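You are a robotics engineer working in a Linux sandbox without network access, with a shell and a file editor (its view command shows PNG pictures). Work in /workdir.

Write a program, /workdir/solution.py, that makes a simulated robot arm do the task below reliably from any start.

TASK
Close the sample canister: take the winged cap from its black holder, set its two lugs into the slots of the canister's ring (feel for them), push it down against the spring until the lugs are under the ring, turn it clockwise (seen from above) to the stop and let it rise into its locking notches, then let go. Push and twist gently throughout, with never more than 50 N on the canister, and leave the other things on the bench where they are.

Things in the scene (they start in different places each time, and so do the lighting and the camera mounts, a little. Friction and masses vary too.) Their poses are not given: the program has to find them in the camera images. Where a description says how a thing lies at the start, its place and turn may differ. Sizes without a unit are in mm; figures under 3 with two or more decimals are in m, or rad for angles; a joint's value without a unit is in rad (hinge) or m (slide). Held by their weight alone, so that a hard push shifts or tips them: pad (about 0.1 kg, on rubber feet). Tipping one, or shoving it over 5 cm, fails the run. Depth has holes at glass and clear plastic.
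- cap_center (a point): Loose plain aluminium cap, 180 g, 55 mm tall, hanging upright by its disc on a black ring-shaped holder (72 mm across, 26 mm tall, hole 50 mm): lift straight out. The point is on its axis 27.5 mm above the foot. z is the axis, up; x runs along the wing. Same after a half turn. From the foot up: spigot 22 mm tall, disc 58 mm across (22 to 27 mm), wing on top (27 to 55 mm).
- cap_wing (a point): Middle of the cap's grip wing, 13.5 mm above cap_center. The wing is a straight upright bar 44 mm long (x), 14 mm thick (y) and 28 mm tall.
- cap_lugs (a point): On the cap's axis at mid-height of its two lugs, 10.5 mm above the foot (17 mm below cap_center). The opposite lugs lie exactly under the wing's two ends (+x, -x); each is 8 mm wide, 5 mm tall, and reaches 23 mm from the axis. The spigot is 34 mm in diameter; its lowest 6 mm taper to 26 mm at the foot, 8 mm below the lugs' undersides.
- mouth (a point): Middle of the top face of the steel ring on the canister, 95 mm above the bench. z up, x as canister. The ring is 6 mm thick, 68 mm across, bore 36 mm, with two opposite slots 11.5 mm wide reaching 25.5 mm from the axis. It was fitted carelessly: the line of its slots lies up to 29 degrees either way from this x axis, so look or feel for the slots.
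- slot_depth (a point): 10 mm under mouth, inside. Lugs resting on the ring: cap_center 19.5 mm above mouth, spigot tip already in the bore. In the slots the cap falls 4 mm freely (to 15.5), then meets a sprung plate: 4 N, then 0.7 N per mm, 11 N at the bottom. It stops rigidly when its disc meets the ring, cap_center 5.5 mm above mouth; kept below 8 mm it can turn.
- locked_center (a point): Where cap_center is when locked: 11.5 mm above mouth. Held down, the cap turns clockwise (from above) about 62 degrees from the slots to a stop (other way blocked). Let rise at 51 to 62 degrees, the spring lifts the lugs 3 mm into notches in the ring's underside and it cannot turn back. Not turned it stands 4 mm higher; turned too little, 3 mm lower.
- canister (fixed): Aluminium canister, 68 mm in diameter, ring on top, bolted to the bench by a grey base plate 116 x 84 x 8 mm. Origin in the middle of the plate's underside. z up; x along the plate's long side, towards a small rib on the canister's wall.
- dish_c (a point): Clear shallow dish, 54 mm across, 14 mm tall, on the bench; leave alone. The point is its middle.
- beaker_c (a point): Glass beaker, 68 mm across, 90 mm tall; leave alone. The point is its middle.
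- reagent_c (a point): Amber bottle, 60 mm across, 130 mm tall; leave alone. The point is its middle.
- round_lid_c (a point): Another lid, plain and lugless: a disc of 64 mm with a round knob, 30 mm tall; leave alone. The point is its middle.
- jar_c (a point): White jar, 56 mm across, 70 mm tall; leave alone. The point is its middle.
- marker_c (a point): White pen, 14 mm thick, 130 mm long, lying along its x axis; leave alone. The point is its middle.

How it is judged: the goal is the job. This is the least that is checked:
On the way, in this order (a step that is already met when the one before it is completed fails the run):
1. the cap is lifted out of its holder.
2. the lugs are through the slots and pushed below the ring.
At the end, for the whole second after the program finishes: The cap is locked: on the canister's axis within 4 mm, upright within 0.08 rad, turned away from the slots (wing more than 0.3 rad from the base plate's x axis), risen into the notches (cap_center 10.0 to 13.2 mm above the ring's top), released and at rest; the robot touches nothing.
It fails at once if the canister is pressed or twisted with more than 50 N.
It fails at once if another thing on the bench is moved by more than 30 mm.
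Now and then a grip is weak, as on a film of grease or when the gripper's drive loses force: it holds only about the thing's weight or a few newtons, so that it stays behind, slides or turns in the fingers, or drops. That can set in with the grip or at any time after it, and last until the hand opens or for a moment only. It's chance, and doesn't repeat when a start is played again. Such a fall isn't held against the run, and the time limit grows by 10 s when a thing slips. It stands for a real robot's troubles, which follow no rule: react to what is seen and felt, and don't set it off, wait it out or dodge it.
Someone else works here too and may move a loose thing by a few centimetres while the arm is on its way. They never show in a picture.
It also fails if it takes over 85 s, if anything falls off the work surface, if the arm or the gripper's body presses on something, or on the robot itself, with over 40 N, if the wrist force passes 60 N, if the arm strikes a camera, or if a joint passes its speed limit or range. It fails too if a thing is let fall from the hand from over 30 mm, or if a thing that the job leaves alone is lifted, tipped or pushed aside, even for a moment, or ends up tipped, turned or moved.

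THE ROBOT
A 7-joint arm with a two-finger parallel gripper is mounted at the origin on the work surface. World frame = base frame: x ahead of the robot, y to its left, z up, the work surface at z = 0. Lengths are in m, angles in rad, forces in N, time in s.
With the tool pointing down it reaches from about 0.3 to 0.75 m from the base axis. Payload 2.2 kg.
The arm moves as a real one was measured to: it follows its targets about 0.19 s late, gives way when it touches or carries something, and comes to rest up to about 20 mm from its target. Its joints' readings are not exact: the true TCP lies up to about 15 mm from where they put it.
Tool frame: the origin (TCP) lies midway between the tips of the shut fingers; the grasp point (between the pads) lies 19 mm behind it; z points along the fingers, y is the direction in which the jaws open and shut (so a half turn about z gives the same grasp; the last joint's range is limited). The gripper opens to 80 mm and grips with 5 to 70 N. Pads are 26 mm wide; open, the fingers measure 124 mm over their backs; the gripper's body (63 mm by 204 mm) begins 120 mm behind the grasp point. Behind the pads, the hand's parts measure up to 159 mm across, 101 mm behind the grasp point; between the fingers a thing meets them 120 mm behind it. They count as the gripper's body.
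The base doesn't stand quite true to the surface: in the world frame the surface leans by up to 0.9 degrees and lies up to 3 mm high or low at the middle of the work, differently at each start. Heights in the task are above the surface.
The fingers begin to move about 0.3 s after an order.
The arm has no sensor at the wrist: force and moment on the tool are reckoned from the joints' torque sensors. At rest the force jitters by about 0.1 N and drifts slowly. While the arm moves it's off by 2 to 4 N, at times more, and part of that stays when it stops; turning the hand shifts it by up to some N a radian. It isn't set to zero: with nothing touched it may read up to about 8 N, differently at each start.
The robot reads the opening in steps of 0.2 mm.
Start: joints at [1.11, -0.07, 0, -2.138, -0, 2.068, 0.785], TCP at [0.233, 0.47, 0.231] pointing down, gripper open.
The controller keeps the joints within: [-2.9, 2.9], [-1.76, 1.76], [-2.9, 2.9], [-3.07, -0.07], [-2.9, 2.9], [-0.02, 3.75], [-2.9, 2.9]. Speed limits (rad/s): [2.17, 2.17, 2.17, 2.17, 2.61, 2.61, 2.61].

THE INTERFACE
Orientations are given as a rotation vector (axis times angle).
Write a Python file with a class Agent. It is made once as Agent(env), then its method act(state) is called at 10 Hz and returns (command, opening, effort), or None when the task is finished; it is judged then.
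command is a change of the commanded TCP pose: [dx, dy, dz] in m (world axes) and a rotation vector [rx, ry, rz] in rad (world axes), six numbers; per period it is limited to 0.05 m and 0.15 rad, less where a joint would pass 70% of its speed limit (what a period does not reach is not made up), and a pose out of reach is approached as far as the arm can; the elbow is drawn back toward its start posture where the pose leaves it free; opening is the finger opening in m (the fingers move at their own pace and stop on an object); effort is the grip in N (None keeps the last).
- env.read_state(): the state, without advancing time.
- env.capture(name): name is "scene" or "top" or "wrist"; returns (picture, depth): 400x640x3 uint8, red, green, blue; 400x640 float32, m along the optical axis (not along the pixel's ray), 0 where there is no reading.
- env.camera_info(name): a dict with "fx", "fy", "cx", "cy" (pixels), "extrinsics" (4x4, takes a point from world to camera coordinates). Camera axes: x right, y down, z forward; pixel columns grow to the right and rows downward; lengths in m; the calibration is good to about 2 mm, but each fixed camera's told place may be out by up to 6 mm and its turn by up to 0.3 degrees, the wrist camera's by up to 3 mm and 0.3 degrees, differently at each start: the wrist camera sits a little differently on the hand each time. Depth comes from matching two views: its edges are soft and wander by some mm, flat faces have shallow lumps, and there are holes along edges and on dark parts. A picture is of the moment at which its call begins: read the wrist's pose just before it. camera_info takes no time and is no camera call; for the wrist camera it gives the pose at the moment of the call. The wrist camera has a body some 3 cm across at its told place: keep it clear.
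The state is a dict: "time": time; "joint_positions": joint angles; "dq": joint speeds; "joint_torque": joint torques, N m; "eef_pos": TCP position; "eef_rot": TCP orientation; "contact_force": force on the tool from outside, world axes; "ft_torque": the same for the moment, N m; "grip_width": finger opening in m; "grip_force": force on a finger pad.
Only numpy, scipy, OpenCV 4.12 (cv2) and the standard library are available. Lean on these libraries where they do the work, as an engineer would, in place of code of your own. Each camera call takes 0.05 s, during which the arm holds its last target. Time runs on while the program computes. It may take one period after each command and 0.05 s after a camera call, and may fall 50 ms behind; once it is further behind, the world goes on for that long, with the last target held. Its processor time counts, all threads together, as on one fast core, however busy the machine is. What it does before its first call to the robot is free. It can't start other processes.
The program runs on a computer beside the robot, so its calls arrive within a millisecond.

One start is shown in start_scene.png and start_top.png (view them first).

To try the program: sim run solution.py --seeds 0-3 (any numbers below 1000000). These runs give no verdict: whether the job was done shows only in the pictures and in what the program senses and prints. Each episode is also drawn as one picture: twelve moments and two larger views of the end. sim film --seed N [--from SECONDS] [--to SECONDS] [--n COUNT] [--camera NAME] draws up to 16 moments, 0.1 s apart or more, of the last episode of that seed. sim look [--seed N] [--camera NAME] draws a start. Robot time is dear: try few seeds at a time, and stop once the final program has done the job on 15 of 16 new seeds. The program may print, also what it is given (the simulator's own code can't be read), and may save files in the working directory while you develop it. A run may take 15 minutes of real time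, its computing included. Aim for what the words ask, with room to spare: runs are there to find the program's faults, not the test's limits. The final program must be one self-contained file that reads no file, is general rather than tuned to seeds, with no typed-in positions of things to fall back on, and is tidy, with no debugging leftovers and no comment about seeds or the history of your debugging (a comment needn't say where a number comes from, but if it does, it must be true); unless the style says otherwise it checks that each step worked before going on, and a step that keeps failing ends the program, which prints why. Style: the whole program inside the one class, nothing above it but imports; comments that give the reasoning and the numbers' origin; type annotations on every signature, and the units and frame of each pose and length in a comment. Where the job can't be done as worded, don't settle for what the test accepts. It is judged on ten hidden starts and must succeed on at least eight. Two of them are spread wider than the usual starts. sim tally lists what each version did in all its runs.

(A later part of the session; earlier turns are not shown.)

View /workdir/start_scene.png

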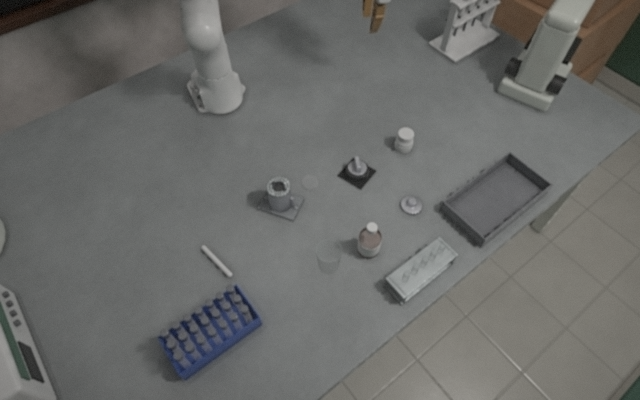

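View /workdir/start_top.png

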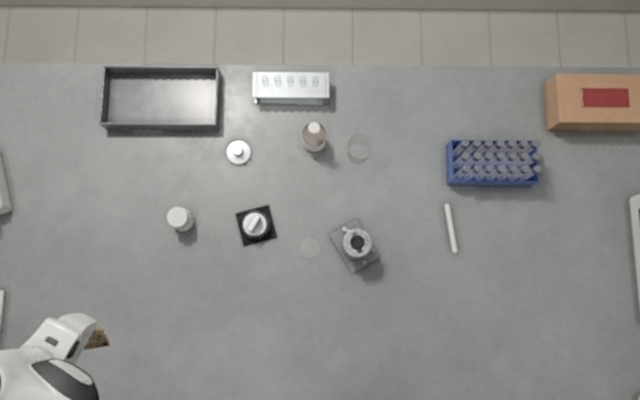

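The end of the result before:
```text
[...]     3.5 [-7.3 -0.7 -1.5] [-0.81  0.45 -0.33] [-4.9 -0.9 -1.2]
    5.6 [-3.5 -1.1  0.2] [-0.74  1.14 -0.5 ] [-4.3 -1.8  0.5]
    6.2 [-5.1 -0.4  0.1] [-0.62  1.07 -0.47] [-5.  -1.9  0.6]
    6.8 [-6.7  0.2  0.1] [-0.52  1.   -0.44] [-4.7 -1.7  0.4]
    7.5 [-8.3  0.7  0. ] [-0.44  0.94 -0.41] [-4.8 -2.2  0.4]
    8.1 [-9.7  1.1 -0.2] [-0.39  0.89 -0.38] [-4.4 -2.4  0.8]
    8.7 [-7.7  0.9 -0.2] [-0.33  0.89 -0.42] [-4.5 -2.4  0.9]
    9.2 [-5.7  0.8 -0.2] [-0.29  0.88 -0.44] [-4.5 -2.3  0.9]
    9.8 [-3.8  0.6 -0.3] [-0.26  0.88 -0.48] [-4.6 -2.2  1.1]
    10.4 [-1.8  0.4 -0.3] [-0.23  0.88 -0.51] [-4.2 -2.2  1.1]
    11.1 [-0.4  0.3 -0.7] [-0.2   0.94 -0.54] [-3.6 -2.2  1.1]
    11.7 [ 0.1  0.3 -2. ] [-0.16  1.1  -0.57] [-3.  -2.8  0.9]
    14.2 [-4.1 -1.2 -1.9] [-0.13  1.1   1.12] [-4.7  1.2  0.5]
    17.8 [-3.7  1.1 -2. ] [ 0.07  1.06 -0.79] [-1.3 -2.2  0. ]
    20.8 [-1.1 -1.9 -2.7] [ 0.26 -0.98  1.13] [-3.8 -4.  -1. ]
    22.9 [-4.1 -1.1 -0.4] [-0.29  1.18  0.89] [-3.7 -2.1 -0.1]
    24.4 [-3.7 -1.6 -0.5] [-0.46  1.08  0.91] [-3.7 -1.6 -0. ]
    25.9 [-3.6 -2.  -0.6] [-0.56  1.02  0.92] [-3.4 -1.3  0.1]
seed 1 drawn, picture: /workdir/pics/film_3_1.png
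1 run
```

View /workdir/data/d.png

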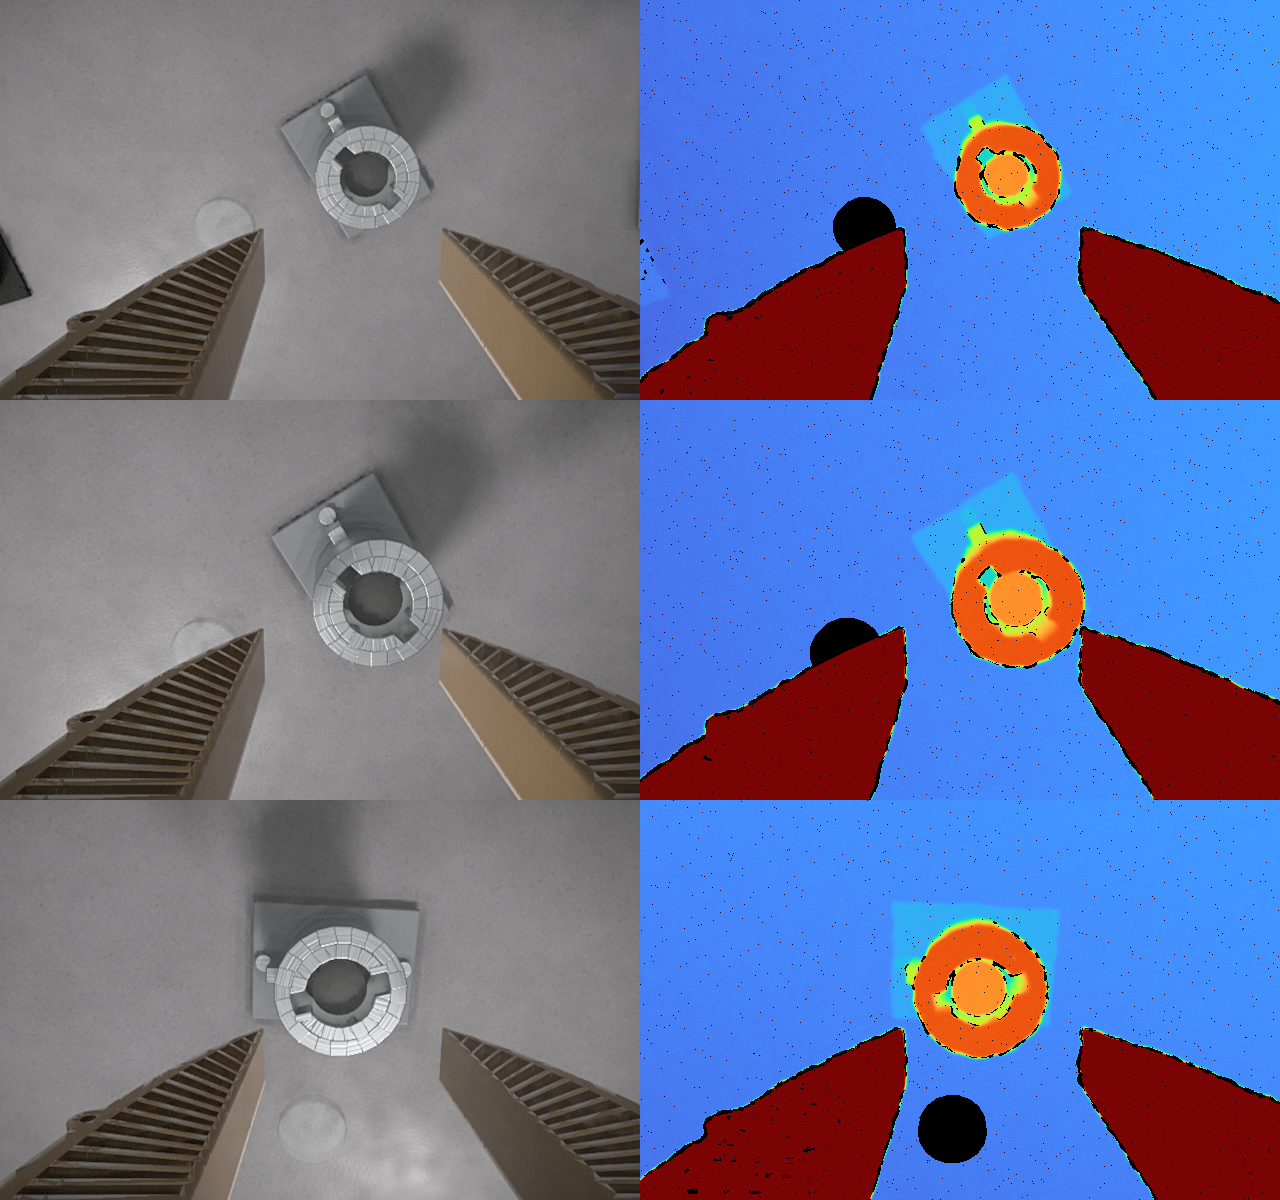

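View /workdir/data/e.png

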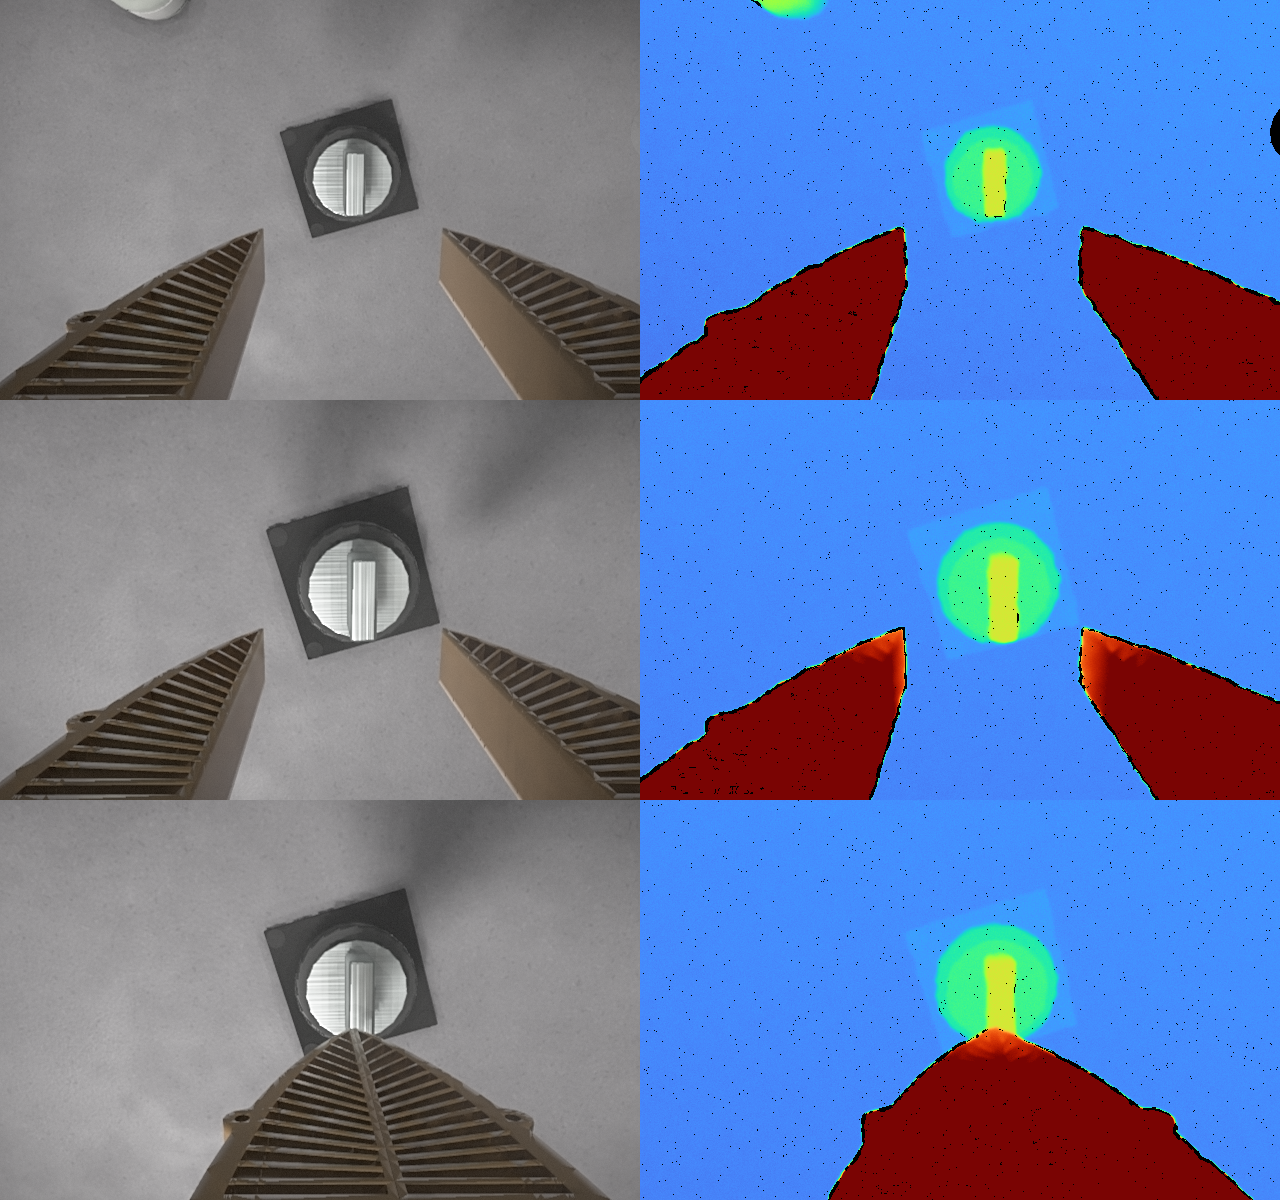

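```bash
cd /workdir; cat > dev/an1.py <<'E'
import cv2,numpy as np,pickle
from scipy.spatial.transform import Rotation as Rot
np.set_printoptions(precision=2,suppress=True,linewidth=200)
log,pics=pickle.load(open('data/p1.pkl','rb'))
for n,st,c,im,dp in pics:
    v,u=np.mgrid[:400,:640]
    P=np.stack([(u-c['cx'])/c['fx']*dp,(v-c['cy'])/c['fy']*dp,dp],-1)
    T=np.linalg.inv(c['extrinsics']);W=(P@T[:3,:3].T+T[:3,3])[dp>0]
    m=np.abs(W[:,2])<.03
    A=np.c_[W[:,:2]-st['eef_pos'][:2],np.ones(len(W))]
    for t in (.01,.005,.003,.002):
        k=np.linalg.lstsq(A[m],W[m,2],rcond=None)[0]; h=W[:,2]-A@k; m=np.abs(h)<t
    R=Rot.from_rotvec(st['eef_rot']).as_matrix()
    print(n,'tilt',np.degrees(k[:2]),'z',k[2]*1e3,'rms',h[m].std()*1e3,'cam in tool',R.T@(T[:3,3]-st['eef_pos'])*1e3, 'q',st['joint_positions'])
    if n=='top': continue
    L=(W-st['eef_pos'])@R
    near=np.linalg.norm(W[:,:2]-st['eef_pos'][:2],axis=1)<.06
    for lo,hi in ((.091,.099),(.055,.064),(.033,.04),(.025,.033)):
        s=near&(h>lo)&(h<hi)
        if s.sum()>1500: print('   ',lo,s.sum(),W[s].mean(0)*1e3,np.median(h[s])*1e3)
    f=(L[:,2]<.01)&(L[:,2]>-.03)
    for sg in (1,-1):
        s=f&(L[:,1]*sg>0)
        print('    finger',np.percentile(L[s],[1,50,99],axis=0).T.ravel()*1e3, st['grip_width'])
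for l in log[:140:2]:
    print(round(l['time'],1),l['cp']*1e3,(l['eef_pos']-l['cp'])*1e3,l['contact_force'],l['ft_torque'])
E
python3 dev/an1.py
```

View /workdir/pics/film_3_1.png

```text
top tilt [-0.76  0.26] z -1.0553602195800826 rms 1.1310941352873287 cam in tool [ -344.57   331.22 -1130.57] q [ 1.11 -0.07  0.   -2.14 -0.    2.07  0.78]
wrist tilt [ 0.12 -1.06] z 5.512808330050304 rms 0.7609725211871091 cam in tool [  64.69  -17.44 -185.51] q [ 0.18 -0.02 -0.33 -2.18 -0.03  2.15  0.65]
    0.091 4989 [ 537.85 -100.36  101.04] 95.34620934297655
    finger [-28.91   4.6   11.15  37.11  38.16  87.2  -29.87 -19.     5.54] 0.07994799999999999
    finger [-37.65   8.3   10.89 -78.59 -45.22 -41.93 -29.81 -19.8    7.14] 0.07994799999999999
wrist tilt [ 0.13 -1.05] z 5.856022723496623 rms 0.715214016038417 cam in tool [  64.7   -17.44 -185.53] q [ 0.01  0.08 -0.17 -2.22 -0.    2.28  0.64]
    0.091 8202 [537.55 -98.52 101.39] 95.38046718011172
    finger [-32.01   4.43  10.87  37.02  38.26  96.18 -29.69 -19.12   6.  ] 0.07994799999999999
    finger [-38.67   8.13  10.92 -99.73 -44.89 -41.92 -29.79 -19.69   7.76] 0.07994799999999999
wrist tilt [ 0.13 -1.09] z 5.846296502505848 rms 0.7157436566183872 cam in tool [  64.71  -17.43 -185.54] q [-0.12  0.08 -0.03 -2.22 -0.    2.28  0.64]
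    0.091 8452 [537.54 -98.68 101.44] 95.40266403648351
    finger [-23.56   4.78  11.04  37.1   38.31  91.91 -29.76 -19.05   6.27] 0.07994799999999999
    finger [-34.6    8.32  10.77 -99.31 -44.67 -41.59 -29.82 -20.28   4.8 ] 0.07994799999999999
wrist tilt [ 0.18 -1.1 ] z 5.823408382492799 rms 0.7132691420515461 cam in tool [  64.7   -17.43 -185.51] q [-0.13  0.08 -0.03 -2.22 -0.    2.28  1.61]
    0.091 8559 [539.88 -99.09 101.4 ] 95.38190178466805
    finger [-30.76   4.36  10.76  36.88  38.29  82.66 -29.73 -18.52   6.35] 0.07994799999999999
    finger [-40.23   7.8   10.64 -89.26 -44.93 -41.78 -29.82 -19.54   7.4 ] 0.07994799999999999
wrist tilt [ 0.1  -1.15] z 5.788006844691505 rms 0.7180890886008324 cam in tool [  64.7   -17.44 -185.52] q [-0.17  0.08  0.02 -2.22 -0.    2.28 -0.35]
    0.091 7324 [533.55 -99.03 101.37] 95.37595023780614
    finger [-28.54   4.38  10.72  37.11  38.23  78.24 -29.8  -18.2    8.07] 0.07994799999999999
    finger [ -40.61    7.68   10.76 -124.67  -45.23  -41.75  -29.79  -19.18    8.23] 0.07994799999999999
wrist tilt [ 0.64 -0.31] z 6.500824447370909 rms 0.7368286829472831 cam in tool [  64.71  -17.42 -185.51] q [ 0.32 -0.06  0.24 -2.32  0.01  2.28  1.32]
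    0.025 4719 [446.86 264.45  36.43] 30.764385075711175
    finger [-26.41   4.53  10.84  37.07  38.3   85.63 -29.82 -19.04   6.22] 0.07994799999999999
    finger [-41.9    7.71  10.66 -95.91 -45.3  -41.67 -29.78 -19.25   7.4 ] 0.07994799999999999
wrist tilt [ 0.6 -0.2] z 6.622930019061154 rms 0.6925410522521727 cam in tool [  64.71  -17.42 -185.52] q [ 0.44  0.08  0.12 -2.34 -0.    2.4   1.34]
    0.055 2074 [442.19 265.33  66.02] 59.406587115491945
    0.025 7645 [447.1  266.62  36.63] 30.96465777487864
    finger [-23.14   4.57  10.97  37.1   38.33  76.25 -29.8  -18.85   6.14] 0.07994799999999999
    finger [ -27.56    7.62   10.6  -111.59  -44.64  -41.79  -29.63  -18.84    7.1 ] 0.07994799999999999
wrist tilt [ 0.59 -0.19] z 6.643251483496404 rms 0.6920828565716377 cam in tool [  64.69  -17.42 -185.51] q [ 0.49  0.08  0.08 -2.34 -0.    2.4   1.34]
    0.055 2080 [442.24 265.88  65.99] 59.367090598557326
    0.025 7674 [447.1  266.71  36.65] 30.95534517425061
    finger [-34.43   7.27  10.86  12.02  14.21  65.95 -29.65 -18.85   7.06] 0.030019999999999998
    finger [-38.87   9.34  10.87 -84.14 -23.66 -17.1  -29.79 -19.58   5.66] 0.030019999999999998
wrist tilt [ 0.59 -0.18] z 6.645097647267086 rms 0.6882147627388074 cam in tool [  64.7   -17.45 -185.53] q [ 0.51  0.08  0.05 -2.34 -0.    2.4   1.34]
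    0.055 1722 [445.89 265.92  66.11] 59.42684435318413
    0.025 7553 [447.62 266.53  36.67] 30.977986702842
    finger [-38.94   9.32  10.78   0.24   5.58  87.02 -29.92 -19.37   7.59] 0.000474
    finger [-41.49   9.59  10.99 -63.68  -7.25  -0.14 -29.79 -19.58   5.85] 0.000474
0.0 [234.74 467.54 229.28] [-1.37  2.59  0.16] [-0.3  -2.65 -0.62] [-0.1   0.03 -0.13]
0.2 [245.04 448.11 228.07] [-11.66  21.99   1.35] [-0.38 -2.55 -0.61] [-0.11  0.05 -0.12]
0.5 [263.93 412.52 225.86] [-25.91  51.5    0.49] [-1.34  0.13  0.08] [ 0.1   0.09 -0.01]
0.7 [289.58 364.16 222.85] [-33.6   73.5   -1.24] [ 0.18 -0.07 -0.75] [ 0.07  0.02 -0.08]
0.8 [320.2  306.45 219.27] [-37.76  86.18   0.98] [-0.59 -1.24  0.15] [ 0.06  0.   -0.09]
1.1 [353.98 242.78 215.31] [-41.21  92.67   3.7 ] [-0.99 -2.6   0.13] [-0.01  0.02 -0.18]
1.2 [389.12 176.56 211.19] [-43.81  94.53   4.92] [-1.05 -1.36 -0.02] [ 0.03  0.01 -0.08]
1.4 [423.8  111.18 207.12] [-45.73  92.6    5.44] [-1.56 -1.84 -1.  ] [-0.03  0.09 -0.11]
1.6 [456.23  50.07 203.32] [-47.19  87.6    6.46] [-2.1  -1.78 -0.2 ] [-0.04  0.04 -0.14]
1.9 [484.59  -3.39 200.  ] [-50.74  78.55   6.12] [-3.68 -2.11 -1.09] [-0.07  0.23 -0.14]
2.0 [507.09 -45.79 197.36] [-47.23  62.82   6.39] [-2.68 -2.17 -0.97] [-0.11  0.17 -0.17]
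2.2 [521.91 -73.73 195.63] [-38.1   44.55   5.37] [-2.16 -0.89 -0.71] [-0.03  0.11 -0.08]
2.5 [527.25 -83.8  195.  ] [-24.2   21.21   2.53] [-3.41 -1.   -1.11] [-0.01  0.16 -0.1 ]
2.6 [527.25 -83.8  195.  ] [-12.22   1.38  -0.76] [-3.8  -1.64 -0.9 ] [-0.05  0.16 -0.16]
2.9 [527.25 -83.8  195.  ] [-8.17 -1.82 -2.2 ] [-4.62 -0.97 -1.49] [ 0.05  0.24 -0.2 ]
3.0 [527.25 -83.8  195.  ] [-7.39 -0.19 -1.88] [-4.92 -1.22 -1.23] [ 0.08  0.24 -0.23]
3.2 [527.25 -83.8  195.  ] [-7.38 -0.46 -1.72] [-4.79 -1.15 -1.32] [ 0.05  0.25 -0.23]
3.5 [527.25 -83.8  195.  ] [-7.36 -0.69 -1.58] [-5.14 -1.01 -1.09] [ 0.04  0.22 -0.22]
3.7 [527.25 -83.8  188.76] [-7.34 -0.67  4.77] [-4.94 -0.97 -1.39] [ 0.07  0.28 -0.18]
3.9 [527.25 -83.8  173.88] [-7.63 -0.61 18.53] [-5.07 -0.82 -0.42] [ 0.05  0.2  -0.17]
4.1 [527.25 -83.8  156.12] [-5.87 -0.83 28.56] [-4.59 -0.32 -1.07] [ 0.09  0.23 -0.15]
4.3 [527.25 -83.8  141.24] [-3.79 -1.23 26.18] [-4.36 -1.12 -0.28] [ 0.03  0.14 -0.19]
4.5 [527.25 -83.8  135.  ] [-3.67 -1.41 13.92] [-3.92 -3.02 -1.04] [-0.02  0.18 -0.33]
4.7 [527.25 -83.8  135.  ] [-3.87 -1.63  2.52] [-4.61 -2.27 -0.88] [ 0.01  0.16 -0.27]
4.9 [527.25 -83.8  135.  ] [-3.73 -1.66  0.48] [-4.13 -1.82  0.2 ] [ 0.    0.09 -0.23]
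5.1 [527.25 -83.8  135.  ] [-3.64 -1.56  0.36] [-4.1  -1.86  0.11] [ 0.01  0.1  -0.24]
5.3 [527.25 -83.8  135.  ] [-3.6  -1.35  0.27] [-4.11 -1.75  0.39] [ 0.    0.07 -0.21]
5.5 [527.25 -83.8  135.  ] [-3.54 -1.19  0.23] [-4.19 -1.93  0.51] [-0.02  0.08 -0.25]
5.8 [529.25 -83.8  135.  ] [-5.52 -1.01  0.12] [-4.34 -1.91  0.62] [-0.02  0.08 -0.25]
6.0 [529.25 -83.8  135.  ] [-5.23 -0.72  0.14] [-4.74 -1.82  0.53] [-0.    0.1  -0.28]
6.2 [529.25 -83.8  135.  ] [-5.12 -0.45  0.11] [-4.81 -1.94  0.5 ] [-0.01  0.08 -0.28]
6.3 [531.25 -83.8  135.  ] [-7.1  -0.38  0.06] [-5.14 -1.98  0.39] [-0.01  0.11 -0.28]
6.5 [531.25 -83.8  135.  ] [-6.78 -0.09  0.1 ] [-4.73 -1.81  0.35] [-0.02  0.1  -0.27]
6.8 [531.25 -83.8  135.  ] [-6.71  0.14  0.08] [-4.7  -1.8   0.43] [-0.01  0.1  -0.26]
7.0 [533.25 -83.8  135.  ] [-8.71  0.17  0.05] [-4.56 -1.68  0.42] [-0.02  0.1  -0.25]
7.2 [533.25 -83.8  135.  ] [-8.37  0.45  0.1 ] [-4.55 -2.01  0.43] [-0.03  0.09 -0.28]
7.3 [533.25 -83.8  135.  ] [-8.32  0.64  0.06] [-4.73 -2.2   0.36] [-0.04  0.09 -0.27]
7.5 [535.25 -83.8  135.  ] [-10.32   0.67   0.06] [-4.89 -2.16  0.42] [-0.03  0.09 -0.3 ]
7.8 [535.25 -83.8  135.  ] [-9.9   0.9   0.02] [-4.44 -2.32  0.67] [-0.03  0.09 -0.27]
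8.0 [535.25 -83.8  135.  ] [-9.71  1.04 -0.14] [-4.38 -2.4   0.7 ] [-0.04  0.08 -0.28]
8.2 [533.25 -83.8  135.  ] [-7.67  1.06 -0.19] [-4.33 -2.31  0.84] [-0.04  0.06 -0.28]
8.3 [533.25 -83.8  135.  ] [-7.69  0.92 -0.19] [-4.4  -2.48  0.84] [-0.04  0.06 -0.3 ]
8.6 [533.25 -83.8  135.  ] [-7.71  0.86 -0.21] [-4.46 -2.35  0.93] [-0.04  0.04 -0.3 ]
8.8 [531.25 -83.8  135.  ] [-5.69  0.98 -0.2 ] [-4.49 -2.33  0.89] [-0.05  0.07 -0.32]
8.9 [531.25 -83.8  135.  ] [-5.7   0.82 -0.19] [-4.63 -2.3   0.91] [-0.05  0.06 -0.3 ]
9.2 [531.25 -83.8  135.  ] [-5.75  0.72 -0.23] [-4.5  -2.36  0.95] [-0.03  0.07 -0.3 ]
9.3 [529.25 -83.8  135.  ] [-3.74  0.82 -0.26] [-4.6  -2.2   0.92] [-0.04  0.07 -0.3 ]
9.6 [529.25 -83.8  135.  ] [-3.77  0.63 -0.25] [-4.41 -2.15  0.95] [-0.06  0.05 -0.29]
9.8 [529.25 -83.8  135.  ] [-3.77  0.57 -0.24] [-4.44 -2.11  1.17] [-0.05  0.05 -0.28]
9.9 [527.25 -83.8  135.  ] [-1.77  0.66 -0.27] [-4.65 -2.18  0.99] [-0.04  0.06 -0.29]
10.2 [527.25 -83.8  135.  ] [-1.79  0.48 -0.26] [-4.42 -2.21  1.14] [-0.06  0.03 -0.28]
10.3 [527.25 -83.8  135.  ] [-1.82  0.38 -0.28] [-4.38 -2.33  1.07] [-0.06  0.05 -0.28]
10.6 [525.25 -83.8  135.  ] [ 0.21  0.45 -0.27] [-4.2  -2.16  1.12] [-0.06  0.03 -0.29]
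10.8 [525.25 -83.8  135.  ] [-0.16  0.32 -0.56] [-3.99 -2.37  1.06] [-0.04  0.03 -0.28]
10.9 [525.25 -83.8  135.  ] [-0.39  0.27 -0.73] [-3.67 -2.24  1.09] [-0.06  0.02 -0.26]
11.2 [523.25 -83.8  135.  ] [ 1.62  0.33 -0.75] [-3.55 -2.25  1.03] [-0.05  0.02 -0.27]
11.3 [523.25 -83.8  135.  ] [ 0.61  0.29 -1.56] [-3.29 -2.54  0.71] [-0.06  0.05 -0.28]
11.6 [523.25 -83.8  135.  ] [ 0.14  0.26 -1.95] [-2.93 -2.69  0.95] [-0.08 -0.   -0.28]
11.8 [523.45 -83.8  135.  ] [-0.01  0.32 -1.92] [-3.05 -2.79  0.83] [-0.06  0.02 -0.31]
12.0 [523.95 -83.8  135.  ] [-0.64 -0.49 -1.92] [-2.85 -2.96  0.51] [-0.06  0.02 -0.28]
12.2 [524.66 -83.8  135.  ] [-1.5  -1.22 -1.95] [-3.14 -2.19  0.05] [-0.01  0.08 -0.28]
12.4 [525.45 -83.8  135.  ] [-2.3  -1.23 -1.96] [-4.17 -2.25  0.36] [-0.04  0.1  -0.33]
12.6 [526.21 -83.8  135.  ] [-3.06 -1.25 -1.95] [-5.13 -0.01  1.37] [-0.01  0.02 -0.27]
12.8 [526.84 -83.8  135.  ] [-3.69 -1.26 -1.96] [-6.27  0.23  0.04] [ 0.06  0.15 -0.41]
13.0 [527.2 -83.8 135. ] [-4.03 -1.23 -1.94] [-4.67 -0.79  0.1 ] [ 0.06  0.09 -0.39]
13.2 [527.25 -83.8  135.  ] [-4.07 -1.25 -1.94] [-6.04  0.15  0.3 ] [ 0.08  0.11 -0.49]
13.4 [527.25 -83.8  135.  ] [-4.12 -1.24 -1.96] [-4.95  0.56  0.62] [ 0.05  0.08 -0.38]
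13.6 [527.25 -83.8  135.  ] [-4.12 -1.25 -1.96] [-4.76  0.99  0.75] [ 0.06  0.06 -0.37]
13.8 [527.25 -83.8  135.  ] [-4.1  -1.24 -1.95] [-4.72  1.08  0.53] [ 0.07  0.05 -0.34]
14.0 [527.25 -83.8  135.  ] [-4.09 -1.24 -1.95] [-4.74  1.14  0.53] [ 0.08  0.06 -0.35]
```

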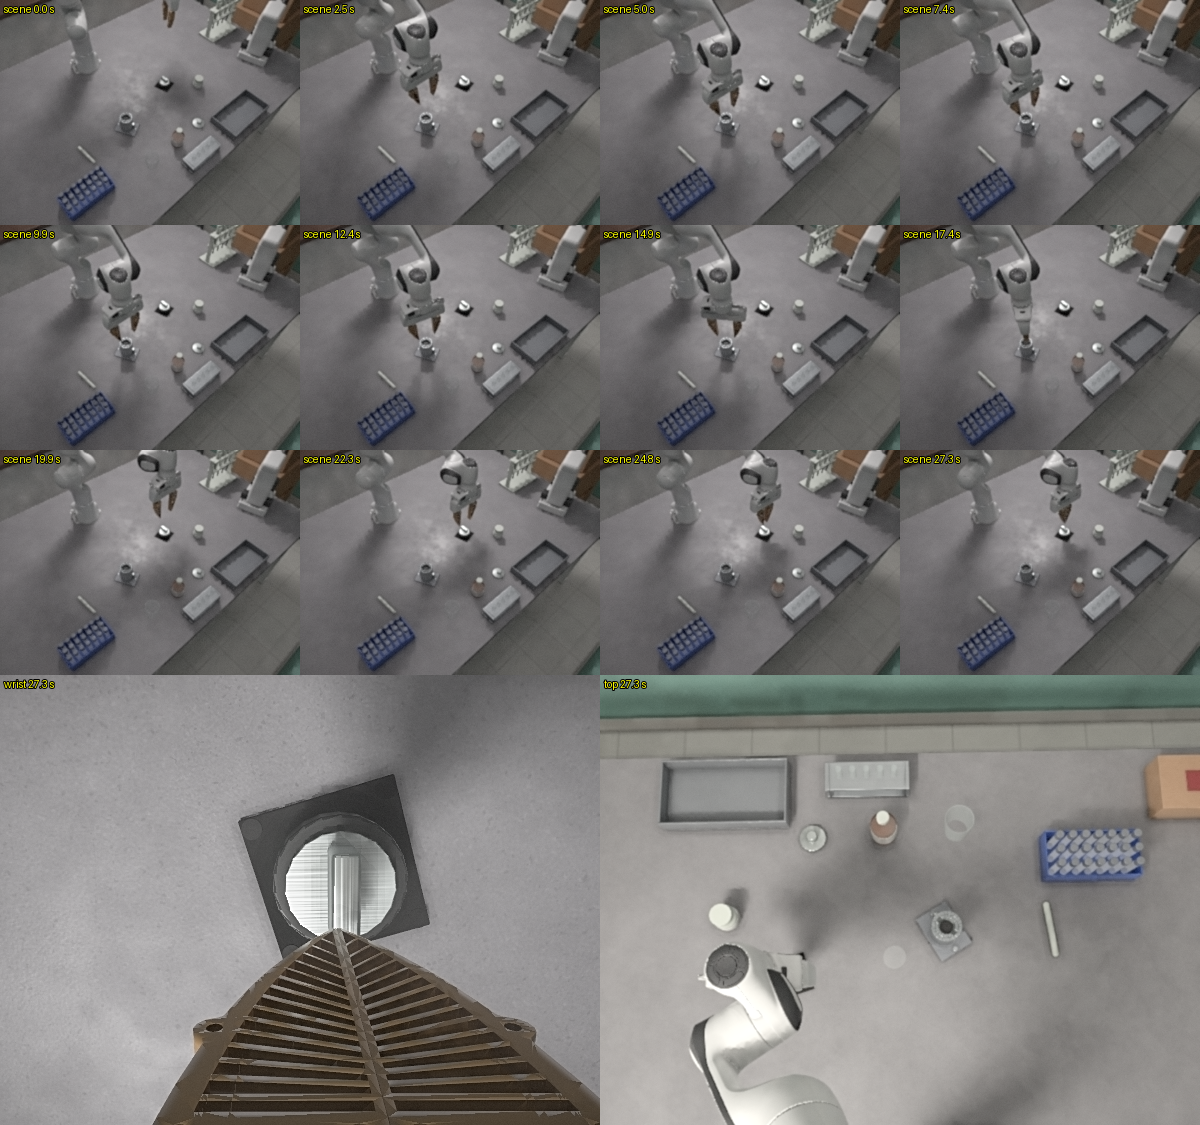

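```bash
cd /workdir; cat > dev/an2.py <<'E'
import cv2,numpy as np,pickle
from scipy.spatial.transform import Rotation as Rot
import matplotlib
E
python3 dev/an2.py; cat > dev/an2.py <<'E'
import cv2,numpy as np,pickle
from scipy.spatial.transform import Rotation as Rot
np.set_printoptions(precision=2,suppress=True,linewidth=200)
log,pics=pickle.load(open('data/p1.pkl','rb'))
rows=[]
for i,z,cx,cy in ((1,.1013,.5375,-.099),(2,.1013,.5375,-.099),(4,.1013,.5375,-.099),(7,.066,.445,.266)):
    n,st,c,im,dp=pics[i]
    g=(np.arange(320)-159.5)*.0003
    X,Y=np.meshgrid(g+cx,-g+cy)
    E=c['extrinsics'];P=np.stack([X,Y,np.full_like(X,z)],-1)@E[:3,:3].T+E[:3,3]
    u=(P[...,0]/P[...,2]*c['fx']+c['cx']).astype('f4');v=(P[...,1]/P[...,2]*c['fy']+c['cy']).astype('f4')
    a=cv2.remap(im,u,v,cv2.INTER_CUBIC); d=cv2.remap(dp,u,v,cv2.INTER_NEAREST)
    h=cv2.applyColorMap(np.clip((P[...,2]-d+.032)/.04*255,0,255).astype('u1'),cv2.COLORMAP_TURBO);h[d==0]=0
    rows.append(np.vstack([a[...,::-1],h]))
n,st,c,im,dp=pics[1]
v,u=np.mgrid[:400,:640]
P=np.stack([(u-c['cx'])/c['fx']*dp,(v-c['cy'])/c['fy']*dp,dp],-1)
T=np.linalg.inv(c['extrinsics']);W=(P@T[:3,:3].T+T[:3,3])[dp>0]
L=(W-st['eef_pos'])@Rot.from_rotvec(st['eef_rot']).as_matrix()
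L=L[L[:,2]<.02]
can=np.zeros((500,1280,3),'u1')
for p in L:
    cv2.circle(can,(int(400+p[1]*4000),int(400+p[2]*4000)),0,(255,255,255))
    cv2.circle(can,(int(1000+p[0]*4000),int(400+p[2]*4000)),0,(0,255,255) if p[1]>0 else (255,0,255))
cv2.line(can,(0,400),(1280,400),(0,0,255));cv2.line(can,(1000,0),(1000,500),(0,0,255));cv2.line(can,(400,0),(400,500),(0,0,255))
cv2.imwrite('data/d.png',np.vstack([np.hstack(rows),can]))
E
python3 dev/an2.py
```

View /workdir/data/d.png

```text
Traceback (most recent call last):
  File "/workdir/dev/an2.py", line 3, in <module>
    import matplotlib
ModuleNotFoundError: No module named 'matplotlib'
```

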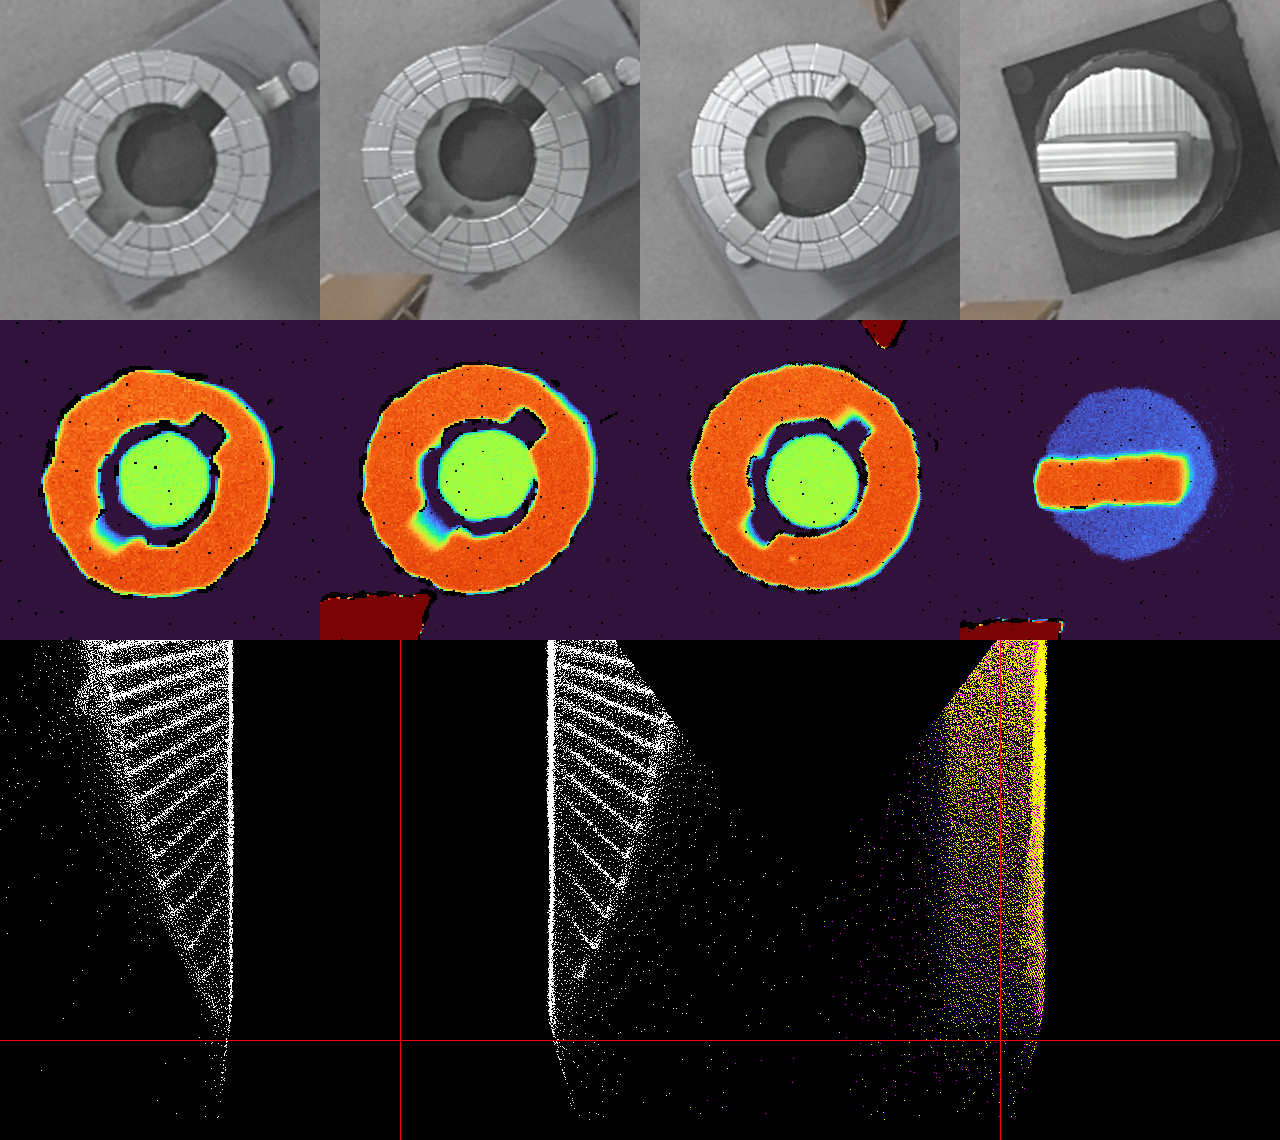

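```bash
cd /workdir; cat > solution.py <<'E'
from collections import deque
from types import SimpleNamespace
from typing import Any, Callable, Generator, Optional

import cv2
import numpy as np
from scipy.optimize import least_squares
from scipy.spatial.transform import Rotation


class Agent:
    class Retry(Exception):
        pass

    class Abort(Exception):
        pass

    Steps = Generator[np.ndarray, None, Any]
    DT = 0.1
    MOUTH_HEIGHT = 0.095
    DISC_RADIUS = 0.029
    WING_HEIGHT = 0.028
    FOOT = 0.027
    ON_RING, ON_SPRING, BOTTOM, LOCKED = 0.019, 0.015, 0.005, 0.011
    GRIP = 50.0
    DOWN = np.diag([1.0, -1.0, -1.0, 1.0])
    ALL = np.ones(6)

    def __init__(self, env: Any) -> None:
        cv2.setNumThreads(1)
        self.env = env
        self.state = env.read_state()
        self.ref = self.tool()
        self.trail = deque([self.ref] * 3, maxlen=3)
        self.opening = 0.08
        self.camera_shift = np.zeros(3)
        self.job = self.run()

    def act(self, state: dict) -> Optional[tuple]:
        self.state = state
        try:
            return next(self.job), self.opening, self.GRIP
        except StopIteration:
            return None
        except self.Abort as reason:
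            print(f"Stopped: {reason}")
            return None

    def note(self, *a) -> None:
        pass

    # ---------------------------------------------------------------- geometry
    @staticmethod
    def pose(position=(0, 0, 0), rotvec=(0, 0, 0)) -> np.ndarray:
        out = np.eye(4)
        out[:3, :3] = Rotation.from_rotvec(np.array(rotvec, float)).as_matrix()
        out[:3, 3] = position
        return out

    def upright(self, position, normal, yaw) -> np.ndarray:
        out = self.pose(position, np.cross([0, 0, 1], normal))
        return out @ self.pose(rotvec=(0, 0, yaw))

    def offset(self, frame, height=0.0, turn=0.0):
        return frame @ self.pose((0, 0, height), (0, 0, turn))

    @staticmethod
    def yaw(frame):
        return float(np.arctan2(frame[1, 0], frame[0, 0]))

    @staticmethod
    def wrap(angle, period=2 * np.pi):
        return (angle + period / 2) % period - period / 2

    @staticmethod
    def difference(goal, start):
        turn = Rotation.from_matrix(goal[:3, :3] @ start[:3, :3].T).as_rotvec()
        return np.r_[goal[:3, 3] - start[:3, 3], turn]

    def moved(self, start, change):
        out = self.pose(start[:3, 3] + change[:3], change[3:])
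        out[:3, :3] = out[:3, :3] @ start[:3, :3]
        return out

    @staticmethod
    def local(frame, points):
        return (points - frame[:3, 3]) @ frame[:3, :3]

    def tool(self):
        return self.pose(self.state["eef_pos"], self.state["eef_rot"])

    # ---------------------------------------------------------------- motion
    def step(self, target, trim=ALL):
        error = self.difference(self.trail[0], self.tool())
        error = np.clip(error, -np.repeat([0.005, 0.025], 3), np.repeat([0.005, 0.025], 3))
        command = self.difference(target, self.ref) + 0.3 * trim * error
        self.ref = target
        self.trail.append(target)
        yield command

    def hold(self, seconds, trim=0 * ALL):
        for _ in range(round(seconds / self.DT)):
            yield from self.step(self.ref, trim)

    def move(self, goal, speed=0.3, spin=1.0, watch=None, trim=ALL):
        start, change = self.ref, self.difference(goal, self.ref)
        length, angle = np.linalg.norm(change[:3]), np.linalg.norm(change[3:])
        seconds = max(1.5 * length / speed, 1.5 * angle / spin, np.sqrt(6 * length / 1.0), 0.2)
        for u in np.linspace(0, 1, int(np.ceil(seconds / self.DT)) + 1)[1:]:
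            target = self.moved(start, change * u * u * (3 - 2 * u))
            pace = np.abs(self.difference(target, self.trail[0]))
            slow = np.repeat([pace[:3].max() < 0.015, pace[3:].max() < 0.05 and pace[:3].max() < 0.015], 3)
            yield from self.step(target, trim * slow)
            if watch:
                watch()
        for _ in range(2):
            yield from self.step(goal, 0 * trim)

    def settle(self, tolerance=0.0012, seconds=2.0):
        for _ in range(round(seconds / self.DT)):
            error = self.difference(self.ref, self.tool())
            if np.abs(error[:3]).max() < tolerance and np.abs(error[3:]).max() < tolerance * 8:
                break
            yield from self.step(self.ref)
        self.note('settled', error[:3] * 1e3, np.degrees(error[3:]))

    # ---------------------------------------------------------------- vision
    def look(self, name="wrist"):
        self.state = self.env.read_state()
        tool, info = self.tool(), self.env.camera_info(name)
        picture, depth = self.env.capture(name)
        camera = np.linalg.inv(info["extrinsics"])
        if name == "wrist":
            camera[:3, 3] += tool[:3, :3] @ self.camera_shift
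        depth = cv2.medianBlur(depth, 3)
        rows, columns = np.indices(depth.shape, np.float32)
        rays = np.stack([(columns - info["cx"]) / info["fx"], (rows - info["cy"]) / info["fy"],
                         np.ones_like(rows)], -1).reshape(-1, 3) @ camera[:3, :3].T
        depth = depth.ravel()
        points = camera[:3, 3] + rays * depth[:, None]
        sample = points[::37][depth[::37] > 0]
        sample = sample[np.abs(sample[:, 2]) < 0.04]
        design = np.c_[sample[:, :2], np.ones(len(sample))]
        plane = np.array([0, 0, np.median(sample[:, 2])])
        for band in (0.015, 0.006, 0.003, 0.002):
            near = np.abs(sample[:, 2] - design @ plane) < band
            plane = np.linalg.lstsq(design[near], sample[near, 2], rcond=None)[0]
        normal = np.r_[-plane[:2], 1] / np.hypot(1, np.hypot(*plane[:2]))
        return SimpleNamespace(tool=tool, eye=camera[:3, 3], rays=rays, depth=depth, points=points,
                               valid=depth > 0, normal=normal, picture=picture,
                               level=plane[2] * normal[2], height=points @ normal - plane[2] * normal[2])

    def calibrate(self):
        view = self.look()
        points = self.local(view.tool, view.points[view.valid])
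        points = points[(points[:, 2] > -0.07) & (points[:, 2] < -0.02)]
        inner = points[np.abs(points[:, 0]) < 0.005]
        middle = np.mean([np.median(inner[side * inner[:, 1] > 0, 1]) for side in (1, -1)])
        front = np.percentile(points[:, 0], 90)
        self.note('calib', middle * 1e3, front * 1e3)
        self.camera_shift = np.array([0, -middle, 0])

    def survey(self):
        view = self.look("top")
        cell, corner, shape = 0.004, np.array([0.2, -0.6]), (160, 300)
        index = np.floor((view.points[:, :2] - corner) / cell).astype(int)
        keep = view.valid & (index >= 0).all(1) & (index < shape).all(1)
        flat = np.ravel_multi_index(index[keep].T, shape)
        grey = cv2.cvtColor(view.picture, cv2.COLOR_RGB2GRAY).ravel()[keep]
        height = view.height[keep]
        dark = grey < 0.55 * np.median(grey)
        radius = np.hypot(*np.mgrid[-17:18, -17:18]) * cell

        def share(flag, inner, outer):
            kernel = ((radius >= inner) & (radius <= outer)).astype(float)
            hits, total = (cv2.filter2D(np.bincount(flat, w, np.prod(shape)).reshape(shape), -1, kernel)
                           for w in (flag * 1.0, np.ones(len(flag))))
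            return hits / np.maximum(total, 0.8 * kernel.sum())

        scores = {"canister": share(np.abs(height - 0.092) < 0.012, 0.018, 0.032) - 2 * share(height > 0.03, 0.05, 0.066),
                  "cap": share((height > 0.022) & (height < 0.07) & ~dark, 0, 0.026)
                  * share(dark & (height < 0.035), 0.034, 0.044)}
        found = {}
        for name, score in scores.items():
            best = np.unravel_index(score.argmax(), shape)
            far = np.hypot(*(np.indices(shape) - np.reshape(best, (2, 1, 1)))) > 15
            found[name] = corner + (np.array(best) + 0.5) * cell
            self.note(name, found[name] * 1e3, score.max(), score[far].max())
        return found["canister"], found["cap"]

    def fit_outline(self, view, frame, outline, reach, band, turn=True):
        eye = self.local(frame, view.eye)
        rays = view.rays @ frame[:3, :3]
        flat = eye[:2] - rays[:, :2] * (eye[2] / rays[:, 2])[:, None]
        rise = eye[2] + rays[:, 2] * view.depth
        hidden = cv2.dilate((view.valid & (rise > 0.004 + band)).reshape(400, 640).astype(np.uint8), np.ones((9, 9))).ravel() > 0
        keep = np.flatnonzero((np.einsum("ij,ij->i", flat, flat) < reach ** 2) & ~hidden)[::3]
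        flat, solid = flat[keep], (view.valid & (rise > -band))[keep]

        def misfit(guess, blur):
            c, s = np.cos(guess[2] * turn), np.sin(guess[2] * turn)
            return 0.5 - 0.5 * np.tanh(outline((flat - guess[:2]) @ np.array([[c, -s], [s, c]])) / blur) - solid

        guess = np.zeros(3)
        if turn:
            guess[2] = min(np.radians(np.arange(-90, 90, 10)), key=lambda a: np.sum(misfit([0, 0, a], 0.002) ** 2))
        for blur in (0.003, 0.001):
            guess = least_squares(misfit, guess, args=(blur,), x_scale=[1e-3, 1e-3, 0.05], ftol=1e-4, max_nfev=12).x
        inside = misfit(guess, 0.001) + solid > 0.5
        overlap = np.sum(inside & solid) / max(np.sum(inside | solid), 1)
        level = np.median(rise[keep][inside & solid]) if overlap else 0.0
        return frame @ self.pose((*guess[:2], level), (0, 0, guess[2] * turn)), overlap

    @staticmethod
    def ring_outline(p):
        radius = np.hypot(*p.T)
        slot = np.maximum(radius - 0.0255, np.abs(p[:, 1]) - 0.00575)
        return np.maximum(radius - 0.034, -np.minimum(radius - 0.018, slot))

    @staticmethod
    def wing_outline(p):
        return np.maximum(np.abs(p[:, 0]) - 0.022, np.abs(p[:, 1]) - 0.007)

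    @staticmethod
    def disc_outline(p):
        return np.hypot(*p.T) - 0.029

    def find_mouth(self, view, near):
        top = view.valid & (np.abs(view.height - self.MOUTH_HEIGHT) < 0.003)
        points = view.points[top]
        points = points[np.hypot(*(points[:, :2] - near).T) < 0.07]
        frame = self.upright(points.mean(0), view.normal, 0)
        for _ in range(2):
            frame, overlap = self.fit_outline(view, frame, self.ring_outline, 0.042, 0.003)
        self.note('mouth', frame[:3, 3] * 1e3, np.degrees(self.yaw(frame)), overlap)
        return frame

    def find_cap(self, view, near):
        top = view.valid & (np.abs(view.height - 0.059) < 0.003)
        points = view.points[top]
        points = points[np.hypot(*(points[:, :2] - near).T) < 0.06]
        frame = self.upright(np.median(points, 0), view.normal, 0)
        wing, overlap = self.fit_outline(view, frame, self.wing_outline, 0.033, 0.01)
        disc, o2 = self.fit_outline(view, self.offset(wing, -self.WING_HEIGHT), self.disc_outline, 0.036, 0.0025, False)
        self.note('cap', wing[:3, 3] * 1e3, np.degrees(self.yaw(wing)), overlap, disc[:3, 3] * 1e3, o2)
        return disc

    def held_cap(self, view):
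        disc, overlap = self.fit_outline(view, view.tool @ self.grip, self.disc_outline, 0.036, 0.0025, False)
        grip = np.linalg.inv(view.tool) @ disc
        self.note('held', grip[:3, 3] * 1e3, overlap, 'h', (disc[:3, 3] @ view.normal - view.level) * 1e3)
        return grip

    def nearest_turn(self, frame, middle):
        bearing = np.arctan2(frame[1, 3], frame[0, 3])
        if abs(self.wrap(self.yaw(frame) - bearing - middle)) > np.pi / 2:
            return self.offset(frame, turn=np.pi)
        return frame

    def cap_on_mouth(self):
        cap = np.linalg.inv(self.mouth) @ self.tool() @ self.grip
        return cap[2, 3], self.yaw(cap)

    # ---------------------------------------------------------------- job
    def run(self):
        self.calibrate()
        canister, spot = self.survey()
        up = np.array([0, 0, 1.0])
        yield from self.move(self.upright((*canister, 0.18), up, np.arctan2(canister[1], canister[0]) + 0.3) @ self.DOWN, 0.4)
        yield from self.hold(0.2)
        self.mouth = self.nearest_turn(self.find_mouth(self.look(), canister), 0.8)
        yield from self.move(self.offset(self.mouth, 0.05) @ self.DOWN)
        yield from self.hold(0.3)
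        self.mouth = self.nearest_turn(self.find_mouth(self.look(), self.mouth[:2, 3]), 0.8)
        yield from self.hold(0.1)
        self.find_mouth(self.look(), self.mouth[:2, 3])
        yield from self.move(self.upright((*spot, 0.16), up, self.yaw(self.mouth)) @ self.DOWN)
        yield from self.hold(0.2)
        cap = self.nearest_turn(self.find_cap(self.look(), spot), 0.8)
        self.opening = 0.06
        yield from self.move(self.offset(cap, 0.05) @ self.DOWN)
        yield from self.settle(0.002)
        cap = self.nearest_turn(self.find_cap(self.look(), cap[:2, 3]), 0.8)
        self.opening = 0.04
        yield from self.move(self.offset(cap, 0.005) @ self.DOWN, 0.06)
        yield from self.settle()
        self.opening = 0.0
        yield from self.hold(1.0)
        self.grip = np.linalg.inv(self.tool()) @ cap
        self.note('grip', self.grip[:3, 3] * 1e3, self.state['grip_width'], self.state['grip_force'])
        self.grip[:3, :3] = self.DOWN[:3, :3]
        self.grip = self.held_cap(self.look())
        yield from self.move(self.offset(self.ref, -0.035), 0.06)
        self.grip = self.held_cap(self.look())
        yield from self.move(self.offset(self.ref, -0.075))
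        self.grip = self.held_cap(self.look())
        aim = lambda h, t=0.0: self.offset(self.mouth, h, t) @ np.linalg.inv(self.grip)
        yield from self.move(aim(0.045), 0.25)
        yield from self.settle(0.002)
        view = self.look()
        self.grip = self.held_cap(view)
        m, o = self.fit_outline(view, self.mouth, self.ring_outline, 0.042, 0.003, False)
        self.note('remouth', (m - self.mouth)[:3, 3] * 1e3, o)
        yield from self.move(aim(0.032), 0.03)
        yield from self.settle()
        zero = self.state['contact_force'].copy()
        h = 0.032
        while h > -0.03:
            h -= 0.0015
            yield from self.step(aim(h), self.ALL * (h > 0.023))
            f = self.state['contact_force'] - zero
            self.note('push', h * 1e3, self.cap_on_mouth()[0] * 1e3, np.degrees(self.cap_on_mouth()[1]), f, self.state['ft_torque'])
            if f[2] > 15:
                break
        yield from self.hold(0.3)
        self.held_cap(self.look())
        if self.cap_on_mouth()[0] > 0.008:
            return
        t = 0.0
        t0 = self.state['ft_torque'][2]
        while t > -1.25:
            t -= 0.04 if t > -0.85 else 0.012
            yield from self.step(aim(h, t), 0 * self.ALL)
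            f = self.state['contact_force'] - zero
            self.note('turn', np.degrees(t), self.cap_on_mouth()[0] * 1e3, np.degrees(self.cap_on_mouth()[1]), f, self.state['ft_torque'], self.state['joint_torque'][6])
            if self.state['ft_torque'][2] - t0 > 0.8:
                break
        t = self.cap_on_mouth()[1] + 0.04
        while h < 0.012:
            h += 0.0015
            yield from self.step(aim(h, t), 0 * self.ALL)
            f = self.state['contact_force'] - zero
            self.note('rise', h * 1e3, self.cap_on_mouth()[0] * 1e3, np.degrees(self.cap_on_mouth()[1]), f, self.state['ft_torque'])
        yield from self.hold(0.4)
        self.held_cap(self.look())
        self.opening = 0.05
        yield from self.hold(0.8)
        self.held_cap(self.look())
        yield from self.move(self.offset(self.ref, -0.06))
        self.look()
E
cat > dev/mk.py <<'E'
# builds dev/run.py = solution + logging wrapper (+ optional extra file)
import sys
src=open('/workdir/solution.py').read()
src+='''

import pickle as _pk, time as _tm
np.set_printoptions(precision=2,suppress=True,linewidth=200)
_Base=Agent
class _Env:
    def __init__(s,e): s.e=e; s.pics=[]
    def read_state(s): return s.e.read_state()
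    def camera_info(s,n): return s.e.camera_info(n)
    def capture(s,n):
        st=s.e.read_state(); c=s.e.camera_info(n); im,dp=s.e.capture(n); s.pics.append((n,st,c,im,dp)); return im,dp
class Agent(_Base):
    def __init__(s,env):
        s.log=[]; super().__init__(_Env(env))
    def note(s,*a):
        print('%.1f'%s.state['time'],*[('%.2f'%x if isinstance(x,(float,np.floating)) else x) for x in a])
    def act(s,st):
        try: r=super().act(st)
        except Exception:
            import traceback; print(traceback.format_exc()); r=None
        s.log.append(dict(st,ref=s.ref,cmd=r))
        if r is None:
            f='/workdir/data/r_%d.pkl'%(_tm.time()*1000%1e8); print(f)
            _pk.dump((s.log,s.env.pics),open(f,'wb'))
        return r
'''
for f in sys.argv[1:]: src+=open(f).read()
open('/workdir/dev/run.py','w').write(src)
E
cat > dev/off1.py <<'E'
import sys,pickle,time,glob; sys.path.insert(0,'dev')
from run import *
import run
log,pics=pickle.load(open('data/p1.pkl','rb'))
class E:
    i=0
    def read_state(s): return pics[s.i][1]
    def camera_info(s,n): return pics[s.i][2]
    def capture(s,n): return pics[s.i][3:]
e=E(); a=Agent(e); t=time.time(); a.survey(); print(time.time()-t)
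e.i=1; a.calibrate()
for e.i in range(1,6):
    t=time.time(); v=a.look(); t1=time.time(); a.find_mouth(v,[.53,-.09]); print(t1-t,time.time()-t1)
for e.i in range(6,10):
    t=time.time(); a.find_cap(a.look(),[.44,.27]); print(time.time()-t)
E
python3 dev/mk.py; OMP_NUM_THREADS=1 python3 dev/off1.py
```

```text
0.0 canister [534. -90.] 0.67 0.15
0.0 cap [430. 278.] 0.96 0.11
0.0809168815612793
3.5 calib -2.29 10.46
3.5 mouth [ 536.85 -102.54  101.26] 46.39 0.87
0.010336160659790039 0.03535342216491699
5.6 mouth [ 536.69 -100.78  101.6 ] 46.94 0.92
0.009696722030639648 0.03798198699951172
11.7 mouth [ 536.67 -100.79  101.62] 47.00 0.93
0.010124921798706055 0.04636240005493164
14.2 mouth [537.49 -99.47 101.59] 46.93 0.93
0.011568546295166016 0.05212521553039551
17.8 mouth [ 537.09 -102.53  101.56] 46.57 0.91
0.013620138168334961 0.038509368896484375
20.8 cap [443.39 262.03  66.01] 2.68 0.95 [442.54 261.6   38.2 ] 0.95
0.041648149490356445
22.9 cap [442.24 263.27  66.27] 2.49 0.94 [441.35 263.03  38.36] 0.97
0.038897037506103516
24.4 cap [442.09 263.57  66.26] 2.72 0.94 [441.44 263.13  38.38] 0.97
0.036216020584106445
25.9 cap [442.49 263.53  66.3 ] 3.14 0.94 [441.47 263.01  38.42] 0.98
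0.0375821590423584
```

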